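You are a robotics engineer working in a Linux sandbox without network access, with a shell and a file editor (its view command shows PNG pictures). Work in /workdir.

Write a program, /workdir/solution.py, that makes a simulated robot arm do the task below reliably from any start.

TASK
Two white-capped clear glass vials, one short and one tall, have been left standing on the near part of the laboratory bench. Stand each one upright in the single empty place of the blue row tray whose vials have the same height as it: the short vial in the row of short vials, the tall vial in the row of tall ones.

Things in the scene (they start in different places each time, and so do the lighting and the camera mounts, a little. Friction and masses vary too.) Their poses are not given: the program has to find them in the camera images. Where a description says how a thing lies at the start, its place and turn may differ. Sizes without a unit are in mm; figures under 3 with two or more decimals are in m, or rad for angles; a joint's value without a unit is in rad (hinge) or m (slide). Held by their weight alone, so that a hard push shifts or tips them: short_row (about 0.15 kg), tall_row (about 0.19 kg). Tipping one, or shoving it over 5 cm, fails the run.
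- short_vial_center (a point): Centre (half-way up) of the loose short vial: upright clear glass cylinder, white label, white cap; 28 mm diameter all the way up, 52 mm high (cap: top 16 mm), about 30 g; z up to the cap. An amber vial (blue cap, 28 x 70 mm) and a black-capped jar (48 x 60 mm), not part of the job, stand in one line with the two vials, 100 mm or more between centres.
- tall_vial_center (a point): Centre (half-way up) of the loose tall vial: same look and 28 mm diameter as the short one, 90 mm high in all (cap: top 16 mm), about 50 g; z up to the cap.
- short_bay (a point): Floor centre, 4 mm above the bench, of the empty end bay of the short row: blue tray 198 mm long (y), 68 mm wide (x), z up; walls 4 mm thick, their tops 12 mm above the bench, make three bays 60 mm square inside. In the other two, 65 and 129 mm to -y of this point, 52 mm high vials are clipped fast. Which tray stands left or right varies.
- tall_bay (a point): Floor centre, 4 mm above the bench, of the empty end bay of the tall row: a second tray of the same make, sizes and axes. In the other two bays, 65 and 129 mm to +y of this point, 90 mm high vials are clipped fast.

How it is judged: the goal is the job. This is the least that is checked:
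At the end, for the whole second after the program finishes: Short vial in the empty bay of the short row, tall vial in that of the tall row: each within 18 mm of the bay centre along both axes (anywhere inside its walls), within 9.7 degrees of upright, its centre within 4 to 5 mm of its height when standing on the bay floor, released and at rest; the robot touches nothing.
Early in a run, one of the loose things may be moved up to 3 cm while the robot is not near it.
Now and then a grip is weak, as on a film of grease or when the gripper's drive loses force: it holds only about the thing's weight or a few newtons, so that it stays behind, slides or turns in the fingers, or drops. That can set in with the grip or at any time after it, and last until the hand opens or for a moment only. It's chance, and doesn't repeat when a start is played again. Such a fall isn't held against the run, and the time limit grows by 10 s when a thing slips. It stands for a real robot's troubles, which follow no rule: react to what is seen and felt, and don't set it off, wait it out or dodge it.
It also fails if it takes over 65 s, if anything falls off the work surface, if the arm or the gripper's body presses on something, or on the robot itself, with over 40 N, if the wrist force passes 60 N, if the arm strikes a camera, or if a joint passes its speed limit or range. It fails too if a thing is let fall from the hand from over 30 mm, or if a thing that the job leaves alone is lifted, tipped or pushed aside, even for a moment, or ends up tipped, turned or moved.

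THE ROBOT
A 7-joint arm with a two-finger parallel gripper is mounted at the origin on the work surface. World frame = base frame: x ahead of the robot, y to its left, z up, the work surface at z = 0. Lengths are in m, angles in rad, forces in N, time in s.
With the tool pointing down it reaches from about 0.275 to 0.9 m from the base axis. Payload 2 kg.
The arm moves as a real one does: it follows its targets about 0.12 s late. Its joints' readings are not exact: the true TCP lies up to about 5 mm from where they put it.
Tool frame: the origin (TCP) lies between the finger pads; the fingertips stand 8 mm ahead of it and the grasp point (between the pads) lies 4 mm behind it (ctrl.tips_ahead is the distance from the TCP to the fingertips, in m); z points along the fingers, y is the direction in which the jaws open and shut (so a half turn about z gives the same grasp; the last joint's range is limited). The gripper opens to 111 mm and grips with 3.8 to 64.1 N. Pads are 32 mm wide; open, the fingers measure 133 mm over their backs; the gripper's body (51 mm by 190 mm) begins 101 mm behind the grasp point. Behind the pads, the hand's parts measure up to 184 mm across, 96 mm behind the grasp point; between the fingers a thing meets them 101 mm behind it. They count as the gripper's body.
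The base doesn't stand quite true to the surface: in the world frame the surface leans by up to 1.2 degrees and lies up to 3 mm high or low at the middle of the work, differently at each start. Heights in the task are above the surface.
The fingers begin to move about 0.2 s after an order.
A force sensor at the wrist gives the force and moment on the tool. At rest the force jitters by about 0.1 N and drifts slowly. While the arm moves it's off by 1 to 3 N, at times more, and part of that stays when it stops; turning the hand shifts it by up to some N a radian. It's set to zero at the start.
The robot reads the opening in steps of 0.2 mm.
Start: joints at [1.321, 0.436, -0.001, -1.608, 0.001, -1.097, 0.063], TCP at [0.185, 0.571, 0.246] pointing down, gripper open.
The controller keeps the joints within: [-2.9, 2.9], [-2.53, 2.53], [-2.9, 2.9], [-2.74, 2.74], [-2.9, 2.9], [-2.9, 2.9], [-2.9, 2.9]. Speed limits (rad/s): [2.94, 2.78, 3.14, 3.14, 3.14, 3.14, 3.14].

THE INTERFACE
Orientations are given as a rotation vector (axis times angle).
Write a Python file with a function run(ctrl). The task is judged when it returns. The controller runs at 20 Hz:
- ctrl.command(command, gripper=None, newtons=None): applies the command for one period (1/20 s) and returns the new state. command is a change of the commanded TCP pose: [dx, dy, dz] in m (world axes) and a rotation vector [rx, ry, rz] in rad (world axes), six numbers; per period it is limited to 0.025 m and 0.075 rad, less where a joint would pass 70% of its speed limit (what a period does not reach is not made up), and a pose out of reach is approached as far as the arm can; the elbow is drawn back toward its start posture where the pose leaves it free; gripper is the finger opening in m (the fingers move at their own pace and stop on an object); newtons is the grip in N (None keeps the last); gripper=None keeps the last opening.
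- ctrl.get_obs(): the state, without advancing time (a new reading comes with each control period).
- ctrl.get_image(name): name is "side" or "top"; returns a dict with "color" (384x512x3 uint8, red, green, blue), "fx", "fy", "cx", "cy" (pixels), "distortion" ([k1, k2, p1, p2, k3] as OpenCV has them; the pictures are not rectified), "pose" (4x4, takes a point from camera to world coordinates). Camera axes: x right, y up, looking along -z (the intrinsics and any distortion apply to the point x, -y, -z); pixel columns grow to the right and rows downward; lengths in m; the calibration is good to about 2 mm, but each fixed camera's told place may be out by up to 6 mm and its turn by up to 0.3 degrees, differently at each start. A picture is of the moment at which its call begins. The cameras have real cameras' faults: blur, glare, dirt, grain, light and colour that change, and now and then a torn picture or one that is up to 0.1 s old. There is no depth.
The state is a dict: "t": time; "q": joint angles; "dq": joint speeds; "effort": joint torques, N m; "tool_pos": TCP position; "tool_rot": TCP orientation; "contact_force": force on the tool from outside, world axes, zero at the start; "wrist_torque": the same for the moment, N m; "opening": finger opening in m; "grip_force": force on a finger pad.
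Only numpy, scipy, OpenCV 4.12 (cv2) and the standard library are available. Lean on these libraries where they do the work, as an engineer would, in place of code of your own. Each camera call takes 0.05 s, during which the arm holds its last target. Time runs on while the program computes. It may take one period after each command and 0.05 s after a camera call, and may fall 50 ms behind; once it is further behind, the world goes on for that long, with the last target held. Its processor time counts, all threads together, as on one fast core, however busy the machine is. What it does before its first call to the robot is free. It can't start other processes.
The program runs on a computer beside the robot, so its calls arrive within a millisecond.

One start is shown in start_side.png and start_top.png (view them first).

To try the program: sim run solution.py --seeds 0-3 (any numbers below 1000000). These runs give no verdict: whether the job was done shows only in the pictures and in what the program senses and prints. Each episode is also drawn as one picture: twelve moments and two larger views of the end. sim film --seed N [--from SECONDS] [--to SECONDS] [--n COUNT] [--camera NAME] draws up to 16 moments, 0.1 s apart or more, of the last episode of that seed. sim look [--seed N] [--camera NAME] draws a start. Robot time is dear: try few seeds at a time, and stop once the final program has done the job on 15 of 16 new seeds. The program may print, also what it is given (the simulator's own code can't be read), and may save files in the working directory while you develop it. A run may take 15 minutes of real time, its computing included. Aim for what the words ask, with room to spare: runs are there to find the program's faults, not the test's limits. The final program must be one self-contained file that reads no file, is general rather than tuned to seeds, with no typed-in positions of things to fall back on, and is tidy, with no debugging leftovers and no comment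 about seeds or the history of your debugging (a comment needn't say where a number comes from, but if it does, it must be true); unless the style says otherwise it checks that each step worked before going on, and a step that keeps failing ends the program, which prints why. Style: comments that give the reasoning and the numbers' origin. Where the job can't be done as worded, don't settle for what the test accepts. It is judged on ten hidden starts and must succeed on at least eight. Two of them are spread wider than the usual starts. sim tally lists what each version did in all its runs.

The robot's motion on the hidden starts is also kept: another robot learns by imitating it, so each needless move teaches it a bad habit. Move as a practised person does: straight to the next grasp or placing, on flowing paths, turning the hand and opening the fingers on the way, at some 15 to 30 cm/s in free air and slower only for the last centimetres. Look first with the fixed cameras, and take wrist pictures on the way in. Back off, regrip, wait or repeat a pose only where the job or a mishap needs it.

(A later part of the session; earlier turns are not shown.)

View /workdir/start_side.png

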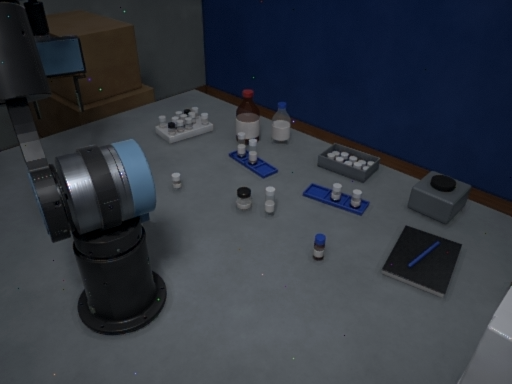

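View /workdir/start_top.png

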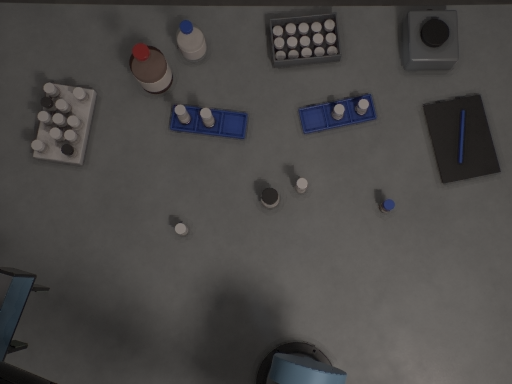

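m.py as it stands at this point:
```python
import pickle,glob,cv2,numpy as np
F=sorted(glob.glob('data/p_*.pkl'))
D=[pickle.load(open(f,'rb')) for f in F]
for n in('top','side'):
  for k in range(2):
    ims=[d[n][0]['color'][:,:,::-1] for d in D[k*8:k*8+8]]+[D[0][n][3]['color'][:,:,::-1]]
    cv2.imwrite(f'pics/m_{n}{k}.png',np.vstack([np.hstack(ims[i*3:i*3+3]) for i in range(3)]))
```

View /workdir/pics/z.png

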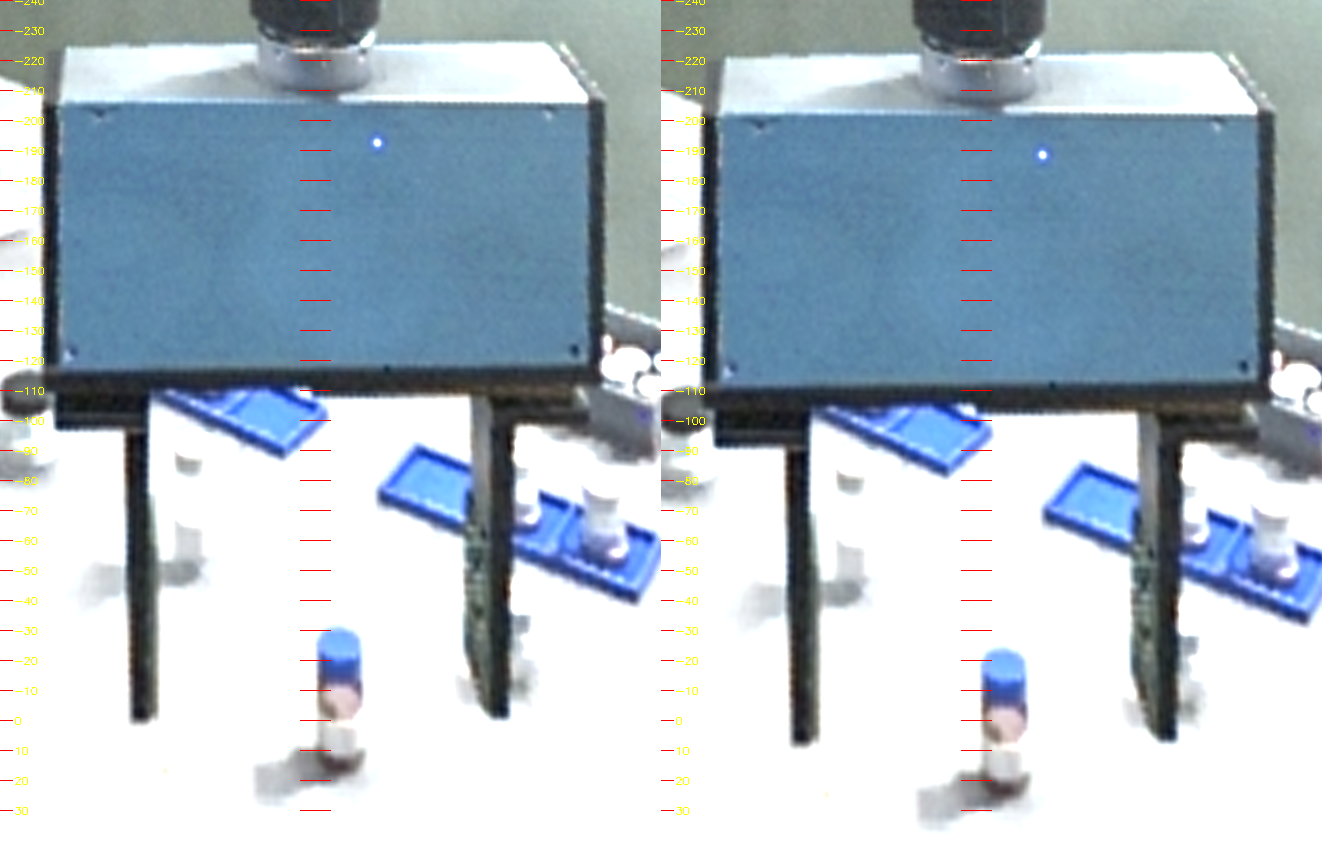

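```bash
cd /workdir; cat > vis.py <<'E'
import cv2
import numpy as np
from scipy.optimize import least_squares
from scipy.spatial.transform import Rotation, Slerp

cv2.setNumThreads(1)  # processor time counts over all threads, so more would gain nothing

UP = np.array([0.0, 0.0, 1.0])
CAMERAS = ("top", "side")

# Sizes from the task description (m).
RADIUS = 0.014
CAP = 0.016
HEIGHT = {"short": 0.052, "tall": 0.090}
TRAY_HALF = np.array([0.099, 0.034])  # along and across the row
TRAY_WALL, TRAY_FLOOR, BAY_PITCH = 0.012, 0.004, 0.0645

# What shows of each upright thing: its colour channel and its opaque bands as (bottom, top,
# radius). Heights and the vials' caps are from the task; the rest was read off the pictures.
LOOKS = {
    "short": ("white", [(HEIGHT["short"] - CAP, HEIGHT["short"], RADIUS), (0.010, 0.026, 0.0135)]),
    "tall": ("white", [(HEIGHT["tall"] - CAP, HEIGHT["tall"], RADIUS), (0.018, 0.043, 0.0135)]),
    "amber": ("blue", [(0.054, 0.070, 0.013)]),
    "jar": ("dark", [(0.046, 0.060, 0.021)]),
}
# The blue face of the gripper's body in the tool frame, measured in a close side picture.
HAND_FACE = np.array([[-0.0255, y, z] for y in (-0.0885, 0.0885) for z in (-0.206, -0.1165)])

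# The part of the bench that is searched (x range, y range): in front of the robot and within
# its reach, short of the stores along the back and the left end.
WORK_AREA = np.array([[0.24, 0.78], [-0.52, 0.50]])


class Failure(Exception):
    """A step cannot be done; the message says why."""


def unit(v):
    return v / np.linalg.norm(v)


def heading(angle):
    return np.array([np.cos(angle), np.sin(angle), 0.0])


def grid(*axes):
    """All combinations of the given coordinates, one per row."""
    return np.stack(np.meshgrid(*axes, indexing="ij"), -1).reshape(-1, len(axes))


def span(half, step):
    n = round(half / step)
    return np.arange(-n, n + 1) * step


# ---------------------------------------------------------------- seeing

class Camera:
    """A fixed camera: its told calibration plus a correction (shift, turn) found here."""

    def __init__(self, image):
        self.matrix = np.array([[image["fx"], 0, image["cx"]], [0, image["fy"], image["cy"]], [0, 0, 1]])
        self.distortion = np.array(image["distortion"], float)
        self.told = np.array(image["pose"])
        self.correct(np.zeros(6))

    def correct(self, correction):
        self.place = self.told[:3, 3] + correction[:3]
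        self.axes = cv2.Rodrigues(correction[3:])[0] @ self.told[:3, :3] * [1, -1, -1]

    def project(self, points):
        local = (np.reshape(points, (-1, 3)) - self.place) @ self.axes
        return cv2.projectPoints(local, np.zeros(3), np.zeros(3), self.matrix, self.distortion)[0][:, 0]

    def pixels_per_metre(self, point):
        """3x2 matrix that turns a small world shift at `point` into a picture shift."""
        pixels = self.project(point + np.vstack([np.zeros(3), 0.01 * np.eye(3)]))
        return (pixels[1:] - pixels[0]) / 0.01


class View:
    """A picture as contrast-normalised edges. Exposure runs from near black to burnt out, so
    things are recognised by the direction of their outlines, never by a brightness."""

    def __init__(self, camera, frames):
        self.camera = camera
        frames = [frame.astype(np.float32) for frame in frames]
        picture = frames[0]
        if len(frames) == 3:  # the median of three drops a torn frame and thins the grain
            a, b, c = (frame / float(frame.mean()) for frame in frames)
            picture = np.maximum(np.minimum(a, b), np.minimum(np.maximum(a, b), c)) * float(picture.mean())
        # The bench is grey and fills most of the work area: it gives the white balance.
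        probe = grid(np.linspace(*WORK_AREA[0], 15), np.linspace(*WORK_AREA[1], 25), [0.0])
        self.bench_pixels = camera.project(probe).astype(np.float32)[None]
        level = np.median(self.on_bench(picture), axis=0) + 4
        red, green, blue = (plane / float(k) for plane, k in zip(cv2.split(picture + 4), level))
        self.grey = (red + green + blue) / 3
        self.channels = {"white": np.log(self.grey), "blue": blue - red}
        self.edges = {name: self.edge_field(plane) for name, plane in self.channels.items()}
        self.edges["dark"] = -self.edges["white"]

    def on_bench(self, plane):
        return cv2.remap(plane, self.bench_pixels, None, cv2.INTER_NEAREST, borderMode=cv2.BORDER_REPLICATE)[0]

    def edge_field(self, plane):
        """Gradient divided by its local strength, with a floor above the bench's grain."""
        plane = cv2.GaussianBlur(plane, (0, 0), 0.7)
        gx, gy = (cv2.Sobel(plane, cv2.CV_32F, *order, scale=0.125) for order in ((1, 0), (0, 1)))
        power = gx * gx + gy * gy
        floor = 6 * float(np.median(self.on_bench(power))) + 0.003 ** 2
        strength = cv2.sqrt(cv2.GaussianBlur(power, (0, 0), 1.5) + floor)
        return cv2.merge([gx / strength, gy / strength])

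    def outline(self, parts):
        """Points and inward normals on the silhouettes of convex parts (each a set of corners)."""
        hulls = [cv2.convexHull(self.camera.project(part).astype(np.float32))[:, 0] for part in parts]
        points, normals = [], []
        for hull in hulls:
            sides = np.roll(hull, -1, axis=0) - hull
            lengths = np.hypot(*sides.T)
            ends = np.cumsum(lengths)
            count = int(np.clip(ends[-1] / 2, 16, 70))
            along = (np.arange(count) + 0.5) / count * ends[-1]
            k = np.searchsorted(ends, along)
            tangent = sides[k] / lengths[k, None]
            on = hull[k] + tangent * (along - ends[k] + lengths[k])[:, None]
            # Where two white parts overlap or all but touch, no edge shows on the farther one.
            shown = [all(cv2.pointPolygonTest(other, (float(u), float(v)), True) < (-1 if i < len(points) else 0)
                         for i, other in enumerate(hulls) if i < len(points)) for u, v in on]
            points.append(on[shown])
            normals.append(tangent[shown][:, ::-1] * [-1, 1])
        return np.vstack(points).astype(np.float32), np.vstack(normals).astype(np.float32)

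    def match(self, channel, parts, shifts):
        """How well the parts' outline fits at each picture shift: about 1 at best, 0 by chance."""
        points, normals = self.outline(parts)
        where = shifts.astype(np.float32)[:, None] + points
        edges = cv2.remap(self.edges[channel], where, None, cv2.INTER_LINEAR)
        return edges.reshape(len(shifts), -1) @ normals.ravel() / len(points)

    def sight(self, channel, parts, reach):
        """Pixel of the parts' centre, searched `reach` pixels around the expected one, and the fit."""
        best = np.zeros(2)
        for half, step in ((reach, 0.75), (0.75, 0.15)):
            shifts = best + grid(span(half, step), span(half, step))
            fit = self.match(channel, parts, shifts)
            best = shifts[fit.argmax()]
        return self.camera.project(np.vstack(parts).mean(0))[0] + best, fit.max()


RING = np.array([[np.cos(a), np.sin(a)] for a in np.arange(16) * np.pi / 8])


class Cylinder:
    """A vial or jar: `place` is the centre of its bottom and `axis` points to its cap."""

    def __init__(self, kind, place, axis=UP):
        self.kind, self.place, self.axis = kind, np.array(place, float), axis
        self.channel, self.bands = LOOKS[kind]
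        self.height = self.bands[0][1]
        self.radius = 0.024 if kind == "jar" else RADIUS
        self.fit = np.zeros(2)

    @property
    def centre(self):
        return self.place + self.axis * self.height / 2

    def parts(self):
        side = unit(np.cross(self.axis, UP if abs(self.axis[2]) < 0.9 else [1.0, 0, 0]))
        ring = RING @ [side, np.cross(self.axis, side)]
        return [np.vstack([self.place + self.axis * z + ring * r for z in (low, high)])
                for low, high, r in self.bands]


class Tray:
    """A row tray: `place` is the centre of its underside and `angle` points to the empty bay."""
    channel = "blue"

    def __init__(self, place, angle, kind=None):
        self.kind, self.place, self.angle = kind, np.array(place, float), angle
        self.fit = np.zeros(2)

    def bay(self, index=1):
        """Floor centre of the empty bay (1), the middle one (0) or the far one (-1)."""
        return self.place + heading(self.angle) * BAY_PITCH * index + UP * TRAY_FLOOR

    def clipped(self):
        return [Cylinder(self.kind, self.bay(index)) for index in (0, -1)]

    def local(self, points):
        """Coordinates along and across the row."""
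        return (points - self.place) @ np.array([heading(self.angle), heading(self.angle + np.pi / 2)]).T

    def parts(self):
        box = grid(TRAY_HALF[0] * np.array([-1, 1]), TRAY_HALF[1] * np.array([-1, 1]), [0, TRAY_WALL])
        return [self.place + box @ [heading(self.angle), heading(self.angle + np.pi / 2), UP]]


def fits(views, thing, offsets):
    """The thing's fit in each view (rows) when shifted by each world offset (columns)."""
    parts = thing.parts()
    centre = np.vstack(parts).mean(0)
    return np.array([view.match(thing.channel, parts, offsets @ view.camera.pixels_per_metre(centre))
                     for view in views])


def settle(views, thing, reach, rise=0.0):
    """Shift the thing to its best fit within `reach` sideways and `rise` up or down."""
    for half, high, step in ((reach, rise, 0.0025), (0.0021, min(rise, 0.0014), 0.0007)):
        offsets = grid(span(half, step), span(half, step), span(high, step))
        fit = fits(views, thing, offsets)
        best = fit.sum(0).argmax()
        thing.place, thing.fit = thing.place + offsets[best], fit[:, best]
    return thing


def settle_tray(views, tray, reach, turn):
    """As `settle`, also turning the tray by up to `turn`."""
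    for half, angles in ((reach, span(turn, 0.04)), (0.0025, span(0.02, 0.01))):
        tray = max((settle(views, Tray(tray.place, tray.angle + a, tray.kind), half) for a in angles),
                   key=lambda t: t.fit.sum())
    return tray


def find_trays(top):
    """The two most tray-shaped blue patches in a plan view made from the top picture."""
    step = 0.004
    xs, ys = (np.arange(low, high, step) for low, high in WORK_AREA)
    plan = grid(xs, ys, [TRAY_FLOOR])
    pixels = top.camera.project(plan).astype(np.float32).reshape(len(xs), len(ys), 2)
    blue = cv2.remap(cv2.GaussianBlur(top.channels["blue"], (0, 0), 1), pixels, None, cv2.INTER_LINEAR)
    blue = np.clip(blue / (0.5 * np.percentile(blue, 98)), 0, 1).astype(np.float32)
    patch = grid(span(0.12, step), span(0.12, step), [0.0])
    angles = np.arange(0, np.pi, 0.1)
    scores = []
    for angle in angles:  # blue inside the rectangle counts for it, blue just outside against it
        outside = (np.abs(Tray(np.zeros(3), angle).local(patch)) - TRAY_HALF).max(1)
        kernel = 1.0 * (outside < 0) - 1.0 * ((outside > 0.003) & (outside < 0.012))
        kernel = kernel.reshape(61, 61) / (outside < 0).sum()
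        scores.append(cv2.filter2D(blue, -1, kernel.astype(np.float32)).ravel())
    scores, trays = np.array(scores), []
    for _ in range(2):
        turn, spot = np.unravel_index(scores.argmax(), scores.shape)
        if scores[turn, spot] < 0.35:
            raise Failure("two blue trays are not to be seen")
        trays.append(settle_tray([top], Tray(plan[spot] * [1, 1, 0], angles[turn]), 0.0075, 0.08))
        scores[:, (np.abs(trays[-1].local(plan)) < TRAY_HALF + 0.03).all(1)] = 0
    return trays


class Scene:
    """The calibrated cameras, the bench and all that stands on it."""

    def __init__(self, cameras):
        self.cameras = cameras
        self.bench = np.zeros(3)  # height at the middle of the work area, slope in x, slope in y
        self.trays, self.loose = {}, {}

    def floor(self, points):
        return self.bench[0] + (points[..., :2] - WORK_AREA.mean(1)) @ self.bench[1:]

    def on_floor(self, point, above=0.0):
        return np.append(point[:2], self.floor(point) + above)

    def calibrate(self, views, hand, things, reach):
        """Bundle adjustment of both cameras and the bench plane.

        The told camera poses can put a point 15 mm off, which is all the room a vial has in its
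        bay. The hand's blue face ties the cameras to the robot; the things, seen by both cameras
        at known heights, tie them to each other and to the bench.
        """
        marks = [("blue", [hand], 14)] + [(thing.channel, thing.parts(), reach) for thing in things]
        guess = np.array([np.vstack(parts).mean(0) for _, parts, _ in marks])
        heights = guess[1:, 2] - [thing.place[2] for thing in things]
        seen = [[view.sight(*mark) for mark in marks] for view in views]
        pixels = np.array([[pixel for pixel, _ in row] for row in seen])
        weight = np.array([[fit > 0.25 for _, fit in row] for row in seen]) / 0.4  # good to 0.4 px
        # Spreads: about half the task's bounds (6 mm, 0.3 degrees; 3 mm, 1.2 degrees; 5 mm).
        spread = np.array(2 * ([0.0035] * 3 + [0.003] * 3) + [0.002, 0.01, 0.01] + [0.0025] * 3)

        def residuals(x):
            self.bench = x[12:15]
            points = guess + x[15:].reshape(-1, 3)
            errors = [x[:18] / spread, (points[1:, 2] - self.floor(points[1:]) - heights) / 0.001,
                      x[18:] / 0.05]
            for k, camera in enumerate(self.cameras):
                camera.correct(x[6 * k:6 * k + 6])
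                errors.append(((camera.project(points) - pixels[k]) * weight[k][:, None]).ravel())
            return np.concatenate(errors)

        x = least_squares(residuals, np.zeros(15 + guess.size), x_scale=0.003, loss="soft_l1", f_scale=2.0,
                          ftol=1e-3).x
        self.dbg = (x, residuals(x), seen)
        for thing, shift in zip(things, x[18:].reshape(-1, 3)):
            thing.place = self.on_floor(thing.place + shift)

    def scan(self, views, kind, area, axis=UP, lift=0.0, keep=8):
        """The best places for a cylinder in an area, one candidate per 7 cm tile."""
        offsets = grid(span(0.035, 0.0035), span(0.035, 0.0035), [0.0])
        found = []
        for tile in grid(*(np.arange(low + 0.035, high, 0.07) for low, high in area), [0.0]):
            thing = Cylinder(kind, self.on_floor(tile, lift), axis)
            fit = fits(views, thing, offsets)
            best = fit.sum(0).argmax()
            thing.place, thing.fit = thing.place + offsets[best], fit[:, best]
            found.append(thing)
        return sorted(found, key=lambda thing: -thing.fit.sum())

    def survey(self, views, hand):
        """Find everything in the first pictures."""
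        trays = find_trays(views[0])
        self.calibrate(views, hand, trays, 10)
        # Each row is named by the vials clipped into it, which also show its empty end.
        near = grid(span(0.003, 0.0015), span(0.003, 0.0015), span(0.003, 0.003))

        def read_row(tray, kind):
            ways = [Tray(tray.place, tray.angle + turn, kind) for turn in (0, np.pi)]
            scores = [sum(fits(views, vial, near).sum(0).max() for vial in way.clipped()) for way in ways]
            return max(scores), ways[int(np.argmax(scores))]

        readings = [[read_row(tray, kind) for tray, kind in zip(order, HEIGHT)] for order in (trays, trays[::-1])]
        self.rd=[[round(float(s),2) for s,_ in r] for r in readings]
        self.trays = {tray.kind: tray for _, tray in max(readings, key=lambda r: r[0][0] + r[1][0])}

        def free(thing):
            return (all((np.abs(tray.local(thing.place)) > TRAY_HALF + 0.005).any() for tray in self.trays.values())
                    and all(np.linalg.norm(thing.place - other.place) > 0.035 for other in self.loose.values()))

        def candidates(kind):
            found = [thing for thing in self.scan(views, kind, WORK_AREA) if free(thing)][:6]
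            return [settle(views, thing, 0.005, 0.0075) for thing in found]

        self.cd={}
        for kind in ("amber", "jar"):
            c=self.cd[kind]=candidates(kind)
            self.loose[kind] = max(c, key=lambda thing: thing.fit.sum())
        # The two vials look alike from above, so they are chosen as a pair.
        shorts, talls = candidates("short"), candidates("tall")
        self.cd['short']=shorts;self.cd['tall']=talls
        pairs = [(s, t) for s in shorts for t in talls if np.linalg.norm(s.place - t.place) > 0.045]
        self.loose["short"], self.loose["tall"] = max(pairs, key=lambda p: p[0].fit.sum() + p[1].fit.sum())
        self.calibrate(views, hand, [*self.trays.values(), *self.loose.values()], 1.5)
E
cat > tv.py <<'E'
import pickle,glob,time,sys,importlib
import numpy as np,cv2
from vis import *
np.set_printoptions(precision=2,suppress=True,linewidth=220)
def draw(view,things,box,k=3):
    g=np.clip(view.grey*130,0,255).astype(np.uint8);x0,x1,y0,y1=box
    im=cv2.cvtColor(cv2.resize(g[y0:y1,x0:x1],None,fx=k,fy=k,interpolation=cv2.INTER_CUBIC),cv2.COLOR_GRAY2BGR)
    for parts,c in things:
        for p in view.outline(parts)[0]: cv2.circle(im,(int(round((p[0]-x0+.5)*k-.5)),int(round((p[1]-y0+.5)*k-.5))),1,c,-1)
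    return im
col={'short':(0,0,255),'tall':(0,200,0),'amber':(255,100,0),'jar':(0,200,255)}
if __name__=='__main__':
  D=[pickle.load(open(f,'rb')) for f in sorted(glob.glob('data/p_*.pkl'))]
  rows=[];S=[]
  for i,d in enumerate(D):
    t=time.process_time()
    cams=[Camera(d[n][0]) for n in CAMERAS];views=[View(c,[x['color'] for x in d[n][:3]]) for c,n in zip(cams,CAMERAS)]
    t1=time.process_time()
    o=d['obs'];hand=o['tool_pos']+Rotation.from_rotvec(o['tool_rot']).apply(HAND_FACE)
    s=Scene(cams);s.survey(views,hand);S.append((s,views))
    x,r,seen=s.dbg
    print(i,'t %.2f %.2f'%(t1-t,time.process_time()-t1),'x',x[:18]*1000,'res',np.abs(r[-28:]).max().round(1),'hand',np.array([a[0][1] for a in seen]),s.rd)
    for k,c in s.cd.items():
        b=s.loose[k];print('    ',k,b.place*1000,b.fit,'others',[(float(z.fit.sum().round(2)),int(np.linalg.norm(z.place-b.place)*1000)) for z in c if np.linalg.norm(z.place-b.place)>.01][:4])
    th=[(t.parts(),col[t.kind]) for t in [*s.trays.values(),*s.loose.values()]+[v for t in s.trays.values() for v in t.clipped()]]+[([hand],(255,0,255))]
    rows.append(np.hstack([draw(views[0],th,(140,450,90,270),3),draw(views[1],th,(160,400,125,305),3)]))
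  for k in range(0,len(rows),4):cv2.imwrite(f'pics/v{k//4}.png',np.vstack(rows[k:k+4]))
  pickle.dump(S,open('data/S.pk','wb'))
E
python3 tv.py
```

```text
0 t 0.07 1.13 x [ 3.9  -2.2  -2.11 -2.94 -1.6  -1.09 -2.49  0.9   1.94  1.55 -2.42  2.57 -0.33 -5.17  0.81 -0.55  0.62  0.6 ] res 0.7 hand [0.79 0.63] [[4.04, 3.86], [3.43, 1.81]]
     amber [466.9  213.46   0.07] [1.28 1.16] others [(1.100000023841858, 153), (1.1100000143051147, 339), (0.9700000286102295, 343), (0.9399999976158142, 434)]
     jar [465.99  86.9   -0.02] [1.34 1.3 ] others [(1.2400000095367432, 510), (1.190000057220459, 182), (1.2400000095367432, 511), (1.0499999523162842, 213)]
     short [494.78 -22.45  -0.26] [1.26 0.82] others [(1.5700000524520874, 311), (1.0499999523162842, 498), (0.8299999833106995, 121), (0.8299999833106995, 121)]
     tall [ 535.49 -331.84   -0.72] [1.13 0.9 ] others [(1.399999976158142, 314), (0.9700000286102295, 761), (0.9700000286102295, 757), (0.7900000214576721, 200)]
1 t 0.05 1.19 x [-0.66 -0.33 -4.08  0.25  2.66  0.2  -2.1  -2.43  2.6   0.04 -2.16  1.16  0.52 -0.65  4.31  1.41  1.4  -0.25] res 1.1 hand [0.56 0.67] [[3.28, 2.04], [3.44, 3.37]]
     amber [423.23 -93.46   0.22] [1.27 1.17] others [(1.2100000381469727, 177), (1.149999976158142, 237), (1.2300000190734863, 180), (1.090000033378601, 543)]
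     jar [419.92 282.12   1.84] [1.22 1.31] others [(1.0399999618530273, 807), (1.2000000476837158, 345), (1.0700000524520874, 124), (1.1200000047683716, 705)]
     short [ 524.14 -212.01   -0.36] [1.2  0.62] others [(1.4199999570846558, 315), (0.9800000190734863, 740), (0.9700000286102295, 489), (0.8799999952316284, 202)]
     tall [422.15  87.4    1.  ] [1.15 0.67] others [(1.1399999856948853, 314), (1.149999976158142, 314), (0.9200000166893005, 601), (0.8199999928474426, 460)]
2 t 0.04 1.17 x [-0.41 -0.23 -4.57  0.38  1.83  0.63 -4.47 -4.21  0.19 -1.7   0.37  1.8   2.25 -5.99 21.    2.33  2.2  -1.23] res 5.7 hand [0.52 0.7 ] [[3.33, 3.2], [3.21, 1.56]]
     amber [ 440.18 -269.15   -2.77] [1.26 1.18] others [(1.440000057220459, 516), (1.149999976158142, 375), (1.1100000143051147, 704), (1.0199999809265137, 499)]
     jar [480.    68.84   4.09] [1.28 1.28] others [(1.2400000095367432, 337), (1.2799999713897705, 571), (1.1699999570846558, 189), (1.1699999570846558, 189)]
     short [507.26   1.23   2.51] [1.22 0.28] others [(1.3700000047683716, 227), (0.9900000095367432, 330), (1.0399999618530273, 43), (1.3600000143051147, 227)]
     tall [504.76 225.32   7.23] [1.1  0.15] others [(1.340000033378601, 224), (0.8899999856948853, 656), (0.8899999856948853, 656), (0.7400000095367432, 296)]
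3 t 0.04 1.14 x [ 1.36  1.35 -3.46  2.21  0.5   1.87 -4.44 -2.53  2.12  0.82 -0.61  0.17  0.96  3.58 -5.26  1.27  0.52 -0.91] res 5.5 hand [0.75 0.55] [[3.18, 3.23], [2.9, 1.78]]
     amber [493.96 258.29  -0.51] [1.26 1.06] others [(1.4199999570846558, 405), (1.2200000286102295, 269), (1.100000023841858, 118), (1.0099999904632568, 476)]
     jar [429.43 -50.26   0.88] [1.36 0.92] others [(1.2699999809265137, 188), (1.2699999809265137, 188), (1.2000000476837158, 319), (1.1399999856948853, 420)]
     short [ 544.28 -313.66    2.68] [1.14 0.39] others [(1.340000033378601, 508), (0.9700000286102295, 254), (0.9100000262260437, 718), (0.9700000286102295, 242)]
     tall [394.01 171.62  -0.41] [1.16 0.52] others [(1.0299999713897705, 698), (0.8999999761581421, 405), (0.8799999952316284, 429), (0.8299999833106995, 438)]
4 t 0.04 1.13 x [ -2.81   0.21   4.61  -0.34   1.62   1.74   1.31   1.44  -3.95  -0.95   1.55  -1.43   1.07 -13.97  26.22   0.66  -0.79  -1.94] res 5.3 hand [0.71 0.67] [[3.74, 2.56], [2.84, 1.53]]
     amber [ 447.09 -271.62   -4.91] [1.26 1.21] others [(1.1799999475479126, 162), (1.100000023841858, 489), (1.059999942779541, 351), (1.059999942779541, 161)]
     jar [491.68 -57.89   0.07] [1.31 1.3 ] others [(1.2999999523162842, 231), (1.25, 398), (1.0299999713897705, 624), (0.9200000166893005, 396)]
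     short [440.06 247.96   8.81] [1.17 0.25] others [(1.350000023841858, 86), (1.0199999809265137, 283), (0.8899999856948853, 271), (0.800000011920929, 157)]
     tall [406.98 163.78   7.06] [1.2  0.29] others [(0.8399999737739563, 617), (0.8899999856948853, 84), (0.8299999833106995, 670), (0.8299999833106995, 670)]
5 t 0.04 1.06 x [ 1.1  -0.3  -1.42 -0.31  0.24 -0.12 -1.58 -0.26  1.    0.06 -0.77  1.09 -0.43  8.49 -2.47  0.23  0.29  0.87] res 0.9 hand [0.87 0.77] [[4.29, 4.23], [3.29, 2.59]]
     amber [439.27 -69.96  -0.89] [1.28 1.13] others [(1.2000000476837158, 217), (0.9700000286102295, 86), (0.8899999856948853, 428), (0.7799999713897705, 618)]
     jar [ 419.56 -180.4    -0.78] [1.25 1.34] others [(1.0399999618530273, 772), (0.9700000286102295, 328), (0.9599999785423279, 126), (0.9200000166893005, 654)]
     short [490.3  196.95  -1.11] [1.25 1.08] others [(1.7100000381469727, 94), (1.7200000286102295, 93), (1.3200000524520874, 281), (1.0, 227)]
     tall [469.05 105.64  -1.07] [1.2  1.15] others [(1.5399999618530273, 89), (1.1699999570846558, 214), (0.9599999785423279, 258), (0.8600000143051147, 563)]
6 t 0.04 1.15 x [ 0.76  0.97 -1.57  1.49 -1.42 -1.37 -0.92 -3.27 -1.   -1.14  1.83  0.82  1.65 -6.6   1.42  0.07  1.05 -1.11] res 1.0 hand [0.63 0.71] [[3.97, 4.23], [3.31, 2.08]]
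     amber [451.01 200.03   2.34] [1.27 1.15] others [(1.3200000524520874, 156), (1.100000023841858, 106), (1.2200000286102295, 155), (1.2599999904632568, 153)]
     jar [476.3  112.99   2.05] [1.36 1.33] others [(1.2000000476837158, 542), (0.9700000286102295, 629), (1.0, 193), (0.9300000071525574, 489)]
     short [ 422.56 -172.31    2.  ] [1.25 0.99] others [(1.5800000429153442, 103), (1.1200000047683716, 251), (0.9100000262260437, 677), (0.7799999713897705, 440)]
     tall [464.74 -78.38   1.85] [1.23 1.09] others [(1.5199999809265137, 102), (1.5199999809265137, 102), (0.800000011920929, 417), (0.8199999928474426, 397)]
7 t 0.04 1.12 x [ -0.71   1.    -2.11   1.83   0.54  -2.38   1.23  -4.     0.11  -1.13  -0.75   0.08   1.1  -18.11  -0.41  -0.29   1.31  -0.66] res 4.6 hand [0.7  0.67] [[2.53, 2.53], [2.84, 1.19]]
     amber [407.17 239.01   2.86] [1.26 1.06] others [(1.190000057220459, 484), (1.190000057220459, 484), (1.100000023841858, 364), (0.8899999856948853, 470)]
     jar [482.16 -90.49   1.64] [1.33 1.28] others [(1.0800000429153442, 163), (1.0499999523162842, 431), (1.100000023841858, 381), (1.1100000143051147, 382)]
     short [517.42  16.18   0.96] [1.16 0.16] others [(1.3200000524520874, 308), (0.9200000166893005, 316), (0.9200000166893005, 481), (0.9200000166893005, 316)]
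     tall [ 355.41 -237.72    3.99] [1.11 0.23] others [(0.8399999737739563, 414), (0.9100000262260437, 783), (0.8700000047683716, 394), (0.8399999737739563, 406)]
8 t 0.03 1.12 x [-0.86 -0.09 -3.95  0.44  3.87  1.06 -0.52 -3.55  1.15 -1.38 -3.96 -1.32  0.53 -9.53  4.4   0.7   1.77  0.37] res 7.0 hand [0.86 0.67] [[3.26, 2.86], [3.32, 2.36]]
     amber [435.19 -87.79   0.9 ] [1.29 0.98] others [(1.409999966621399, 335), (1.409999966621399, 335), (1.2300000190734863, 218), (1.1200000047683716, 360)]
     jar [437.52  91.92   1.67] [1.28 1.34] others [(1.2200000286102295, 171), (1.2699999809265137, 546), (1.0399999618530273, 612), (0.9700000286102295, 449)]
     short [ 523.6  -309.8    -0.92] [1.1  0.63] others [(1.1200000047683716, 571), (1.1200000047683716, 571)]
     tall [400.62 243.56   2.69] [0.87 0.3 ] others [(0.8999999761581421, 398), (0.8899999856948853, 744), (0.9399999976158142, 558), (0.9399999976158142, 558)]
9 t 0.04 1.14 x [ 1.73  1.79 -1.15  1.54  0.56 -0.3  -2.4   0.49  1.64  0.66 -2.83  1.89 -0.88  0.55 -6.02  0.29 -1.16  1.14] res 0.9 hand [0.6  0.73] [[4.22, 4.41], [3.35, 2.54]]
     amber [460.16  90.41  -1.51] [1.28 1.2 ] others [(1.0299999713897705, 456), (0.9800000190734863, 433), (0.9200000166893005, 174), (0.8999999761581421, 466)]
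     jar [437.78 214.39  -2.27] [1.37 1.35] others [(0.9399999976158142, 348), (1.0299999713897705, 375), (0.9599999785423279, 679), (0.8500000238418579, 325)]
     short [ 413.18 -355.37    1.15] [1.01 1.17] others [(1.7799999713897705, 352), (1.7899999618530273, 352), (0.8199999928474426, 460), (0.7799999713897705, 327)]
     tall [443.58  -4.07  -0.95] [1.17 1.17] others [(1.0099999904632568, 352), (0.8600000143051147, 492), (0.7799999713897705, 576), (0.8600000143051147, 492)]
10 t 0.04 1.20 x [ 3.96  0.62 -0.53  0.47 -2.05 -0.35 -1.42 -0.02 -1.43 -1.67 -0.06  0.34 -0.75  9.04 -8.29 -1.08 -0.3   2.34] res 0.7 hand [0.82 0.66] [[3.92, 3.92], [3.19, 2.09]]
     amber [412.42 115.89  -2.68] [1.29 1.04] others [(1.190000057220459, 383), (1.090000033378601, 328), (1.0199999809265137, 440), (0.9300000071525574, 185)]
     jar [ 455.36 -224.15    0.53] [1.31 1.29] others [(1.1299999952316284, 352), (0.9100000262260437, 735), (0.9100000262260437, 793), (0.8600000143051147, 675)]
     short [ 541.55 -168.79    0.85] [0.87 1.14] others [(1.5, 458), (1.1100000143051147, 508), (0.9200000166893005, 228), (0.7900000214576721, 354)]
     tall [538.53 290.94  -2.99] [0.95 1.19] others [(1.0399999618530273, 494), (1.0199999809265137, 459), (1.0199999809265137, 741), (1.0399999618530273, 459)]
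11 t 0.04 1.10 x [ 0.44  0.09 -2.42  0.26  1.18 -0.2   0.38 -3.06  0.01 -2.31 -1.49 -1.23  0.38  1.2   9.96 -0.41  1.45  0.56] res 0.7 hand [0.7  0.72] [[3.99, 3.82], [3.26, 2.05]]
     amber [444.32 218.64   2.58] [1.28 1.14] others [(1.2799999713897705, 204), (1.2799999713897705, 204), (0.9700000286102295, 289), (0.9200000166893005, 349)]
     jar [ 454.6  -265.38   -2.23] [1.39 1.19] others [(1.1200000047683716, 840), (1.0299999713897705, 815), (1.149999976158142, 358), (1.149999976158142, 341)]
     short [544.37 128.35   1.8 ] [1.25 0.69] others [(1.7000000476837158, 214), (0.8999999761581421, 347), (0.75, 624), (0.7900000214576721, 375)]
     tall [426.03 -50.85  -0.13] [1.16 0.74] others [(1.309999942779541, 210), (0.8700000047683716, 482), (0.8299999833106995, 439), (0.8700000047683716, 482)]
12 t 0.04 1.17 x [ 2.9   0.06 -4.16 -0.12  1.86  0.69 -3.85 -2.58 -0.02 -0.62 -2.13  0.56  0.27 14.91 -9.18  0.35  1.29  1.44] res 9.9 hand [0.71 0.57] [[3.91, 2.96], [2.08, 1.53]]
     amber [472.81  76.46  -1.08] [1.21 1.09] others [(1.4299999475479126, 291), (1.4199999570846558, 173), (1.2100000381469727, 237), (1.4299999475479126, 173)]
     jar [377.63 124.15  -2.94] [1.24 0.8 ] others [(0.9599999785423279, 207), (0.9100000262260437, 74), (0.9900000095367432, 479), (0.9100000262260437, 649)]
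     short [ 396.56 -353.53    1.73] [0.71 0.82] others [(1.4700000286102295, 269), (1.4600000381469727, 268), (0.9599999785423279, 815), (1.0399999618530273, 499)]
     tall [468.23 -99.     0.46] [1.08 0.92] others [(0.8199999928474426, 554), (0.7400000095367432, 235), (0.7099999785423279, 490), (0.6800000071525574, 422)]
13 t 0.04 1.17 x [-2.   -1.23 -3.31 -1.73  5.12 -0.2  -1.35 -1.63 -0.17 -0.26 -2.02  1.71  0.54 -3.74 -2.42  1.71  1.48  0.82] res 5.9 hand [0.67 0.69] [[3.66, 2.7], [2.57, 2.72]]
     amber [425.86  64.8    0.67] [1.27 0.69] others [(1.0700000524520874, 179), (1.2400000095367432, 79), (0.9900000095367432, 214), (1.0, 355)]
     jar [442.59 302.34   0.04] [1.33 1.32] others [(1.2400000095367432, 720), (1.2100000381469727, 794), (1.090000033378601, 517), (0.9800000190734863, 352)]
     short [ 528.12 -238.51    1.02] [1.21 0.49] others [(1.2999999523162842, 82), (0.9300000071525574, 530), (0.8100000023841858, 318), (0.800000011920929, 747)]
     tall [ 565.9  -164.78    0.7 ] [1.19 0.49] others [(1.1399999856948853, 81), (1.1399999856948853, 81), (1.1299999952316284, 81), (0.6800000071525574, 550)]
14 t 0.04 1.17 x [ 1.52 -1.38 -0.96 -1.22 -1.34  0.24  0.55  0.02  1.47  1.12 -0.11 -1.21 -0.4  11.03 -7.   -1.06  0.69  0.35] res 1.5 hand [0.59 0.68] [[2.8, 3.54], [3.03, 0.59]]
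     amber [ 444.61 -117.93   -0.37] [1.28 1.14] others [(1.409999966621399, 186), (1.1299999952316284, 558), (1.059999942779541, 199), (1.0399999618530273, 349)]
     jar [498.04 240.11  -2.29] [1.28 1.32] others [(1.0299999713897705, 272), (0.9700000286102295, 167), (0.9100000262260437, 95), (0.8999999761581421, 23)]
     short [ 575.73 -161.86    1.39] [1.06 0.44] others [(1.690000057220459, 230), (0.8899999856948853, 657), (0.8899999856948853, 658), (0.8799999952316284, 663)]
     tall [503.33  57.67  -0.95] [1.14 0.52] others [(0.8600000143051147, 503), (0.9800000190734863, 416), (0.7900000214576721, 468), (0.8500000238418579, 484)]
15 t 0.04 1.21 x [ 0.73 -1.02 -2.   -0.72  0.62 -2.35  0.1  -0.02  2.55 -0.67 -2.68  1.93 -0.98  5.07  9.26 -0.43  0.52  1.27] res 0.7 hand [0.81 0.68] [[3.85, 3.19], [2.61, 1.65]]
     amber [ 465.18 -184.53   -2.82] [1.27 1.09] others [(1.4700000286102295, 311), (1.440000057220459, 81), (1.409999966621399, 73), (1.25, 748)]
     jar [406.3   54.3   -0.91] [1.33 1.33] others [(1.5099999904632568, 47), (1.3600000143051147, 585), (1.1699999570846558, 229), (1.3200000524520874, 541)]
     short [ 411.03 -143.09   -2.71] [1.23 0.69] others [(1.7000000476837158, 272), (0.9399999976158142, 409), (0.8799999952316284, 591), (0.8199999928474426, 462)]
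     tall [433.97 123.81  -0.12] [1.24 0.83] others [(1.0, 426), (1.0399999618530273, 263), (0.8299999833106995, 285), (0.7699999809265137, 447)]
```

View /workdir/pics/v0.png

View /workdir/pics/v1.png

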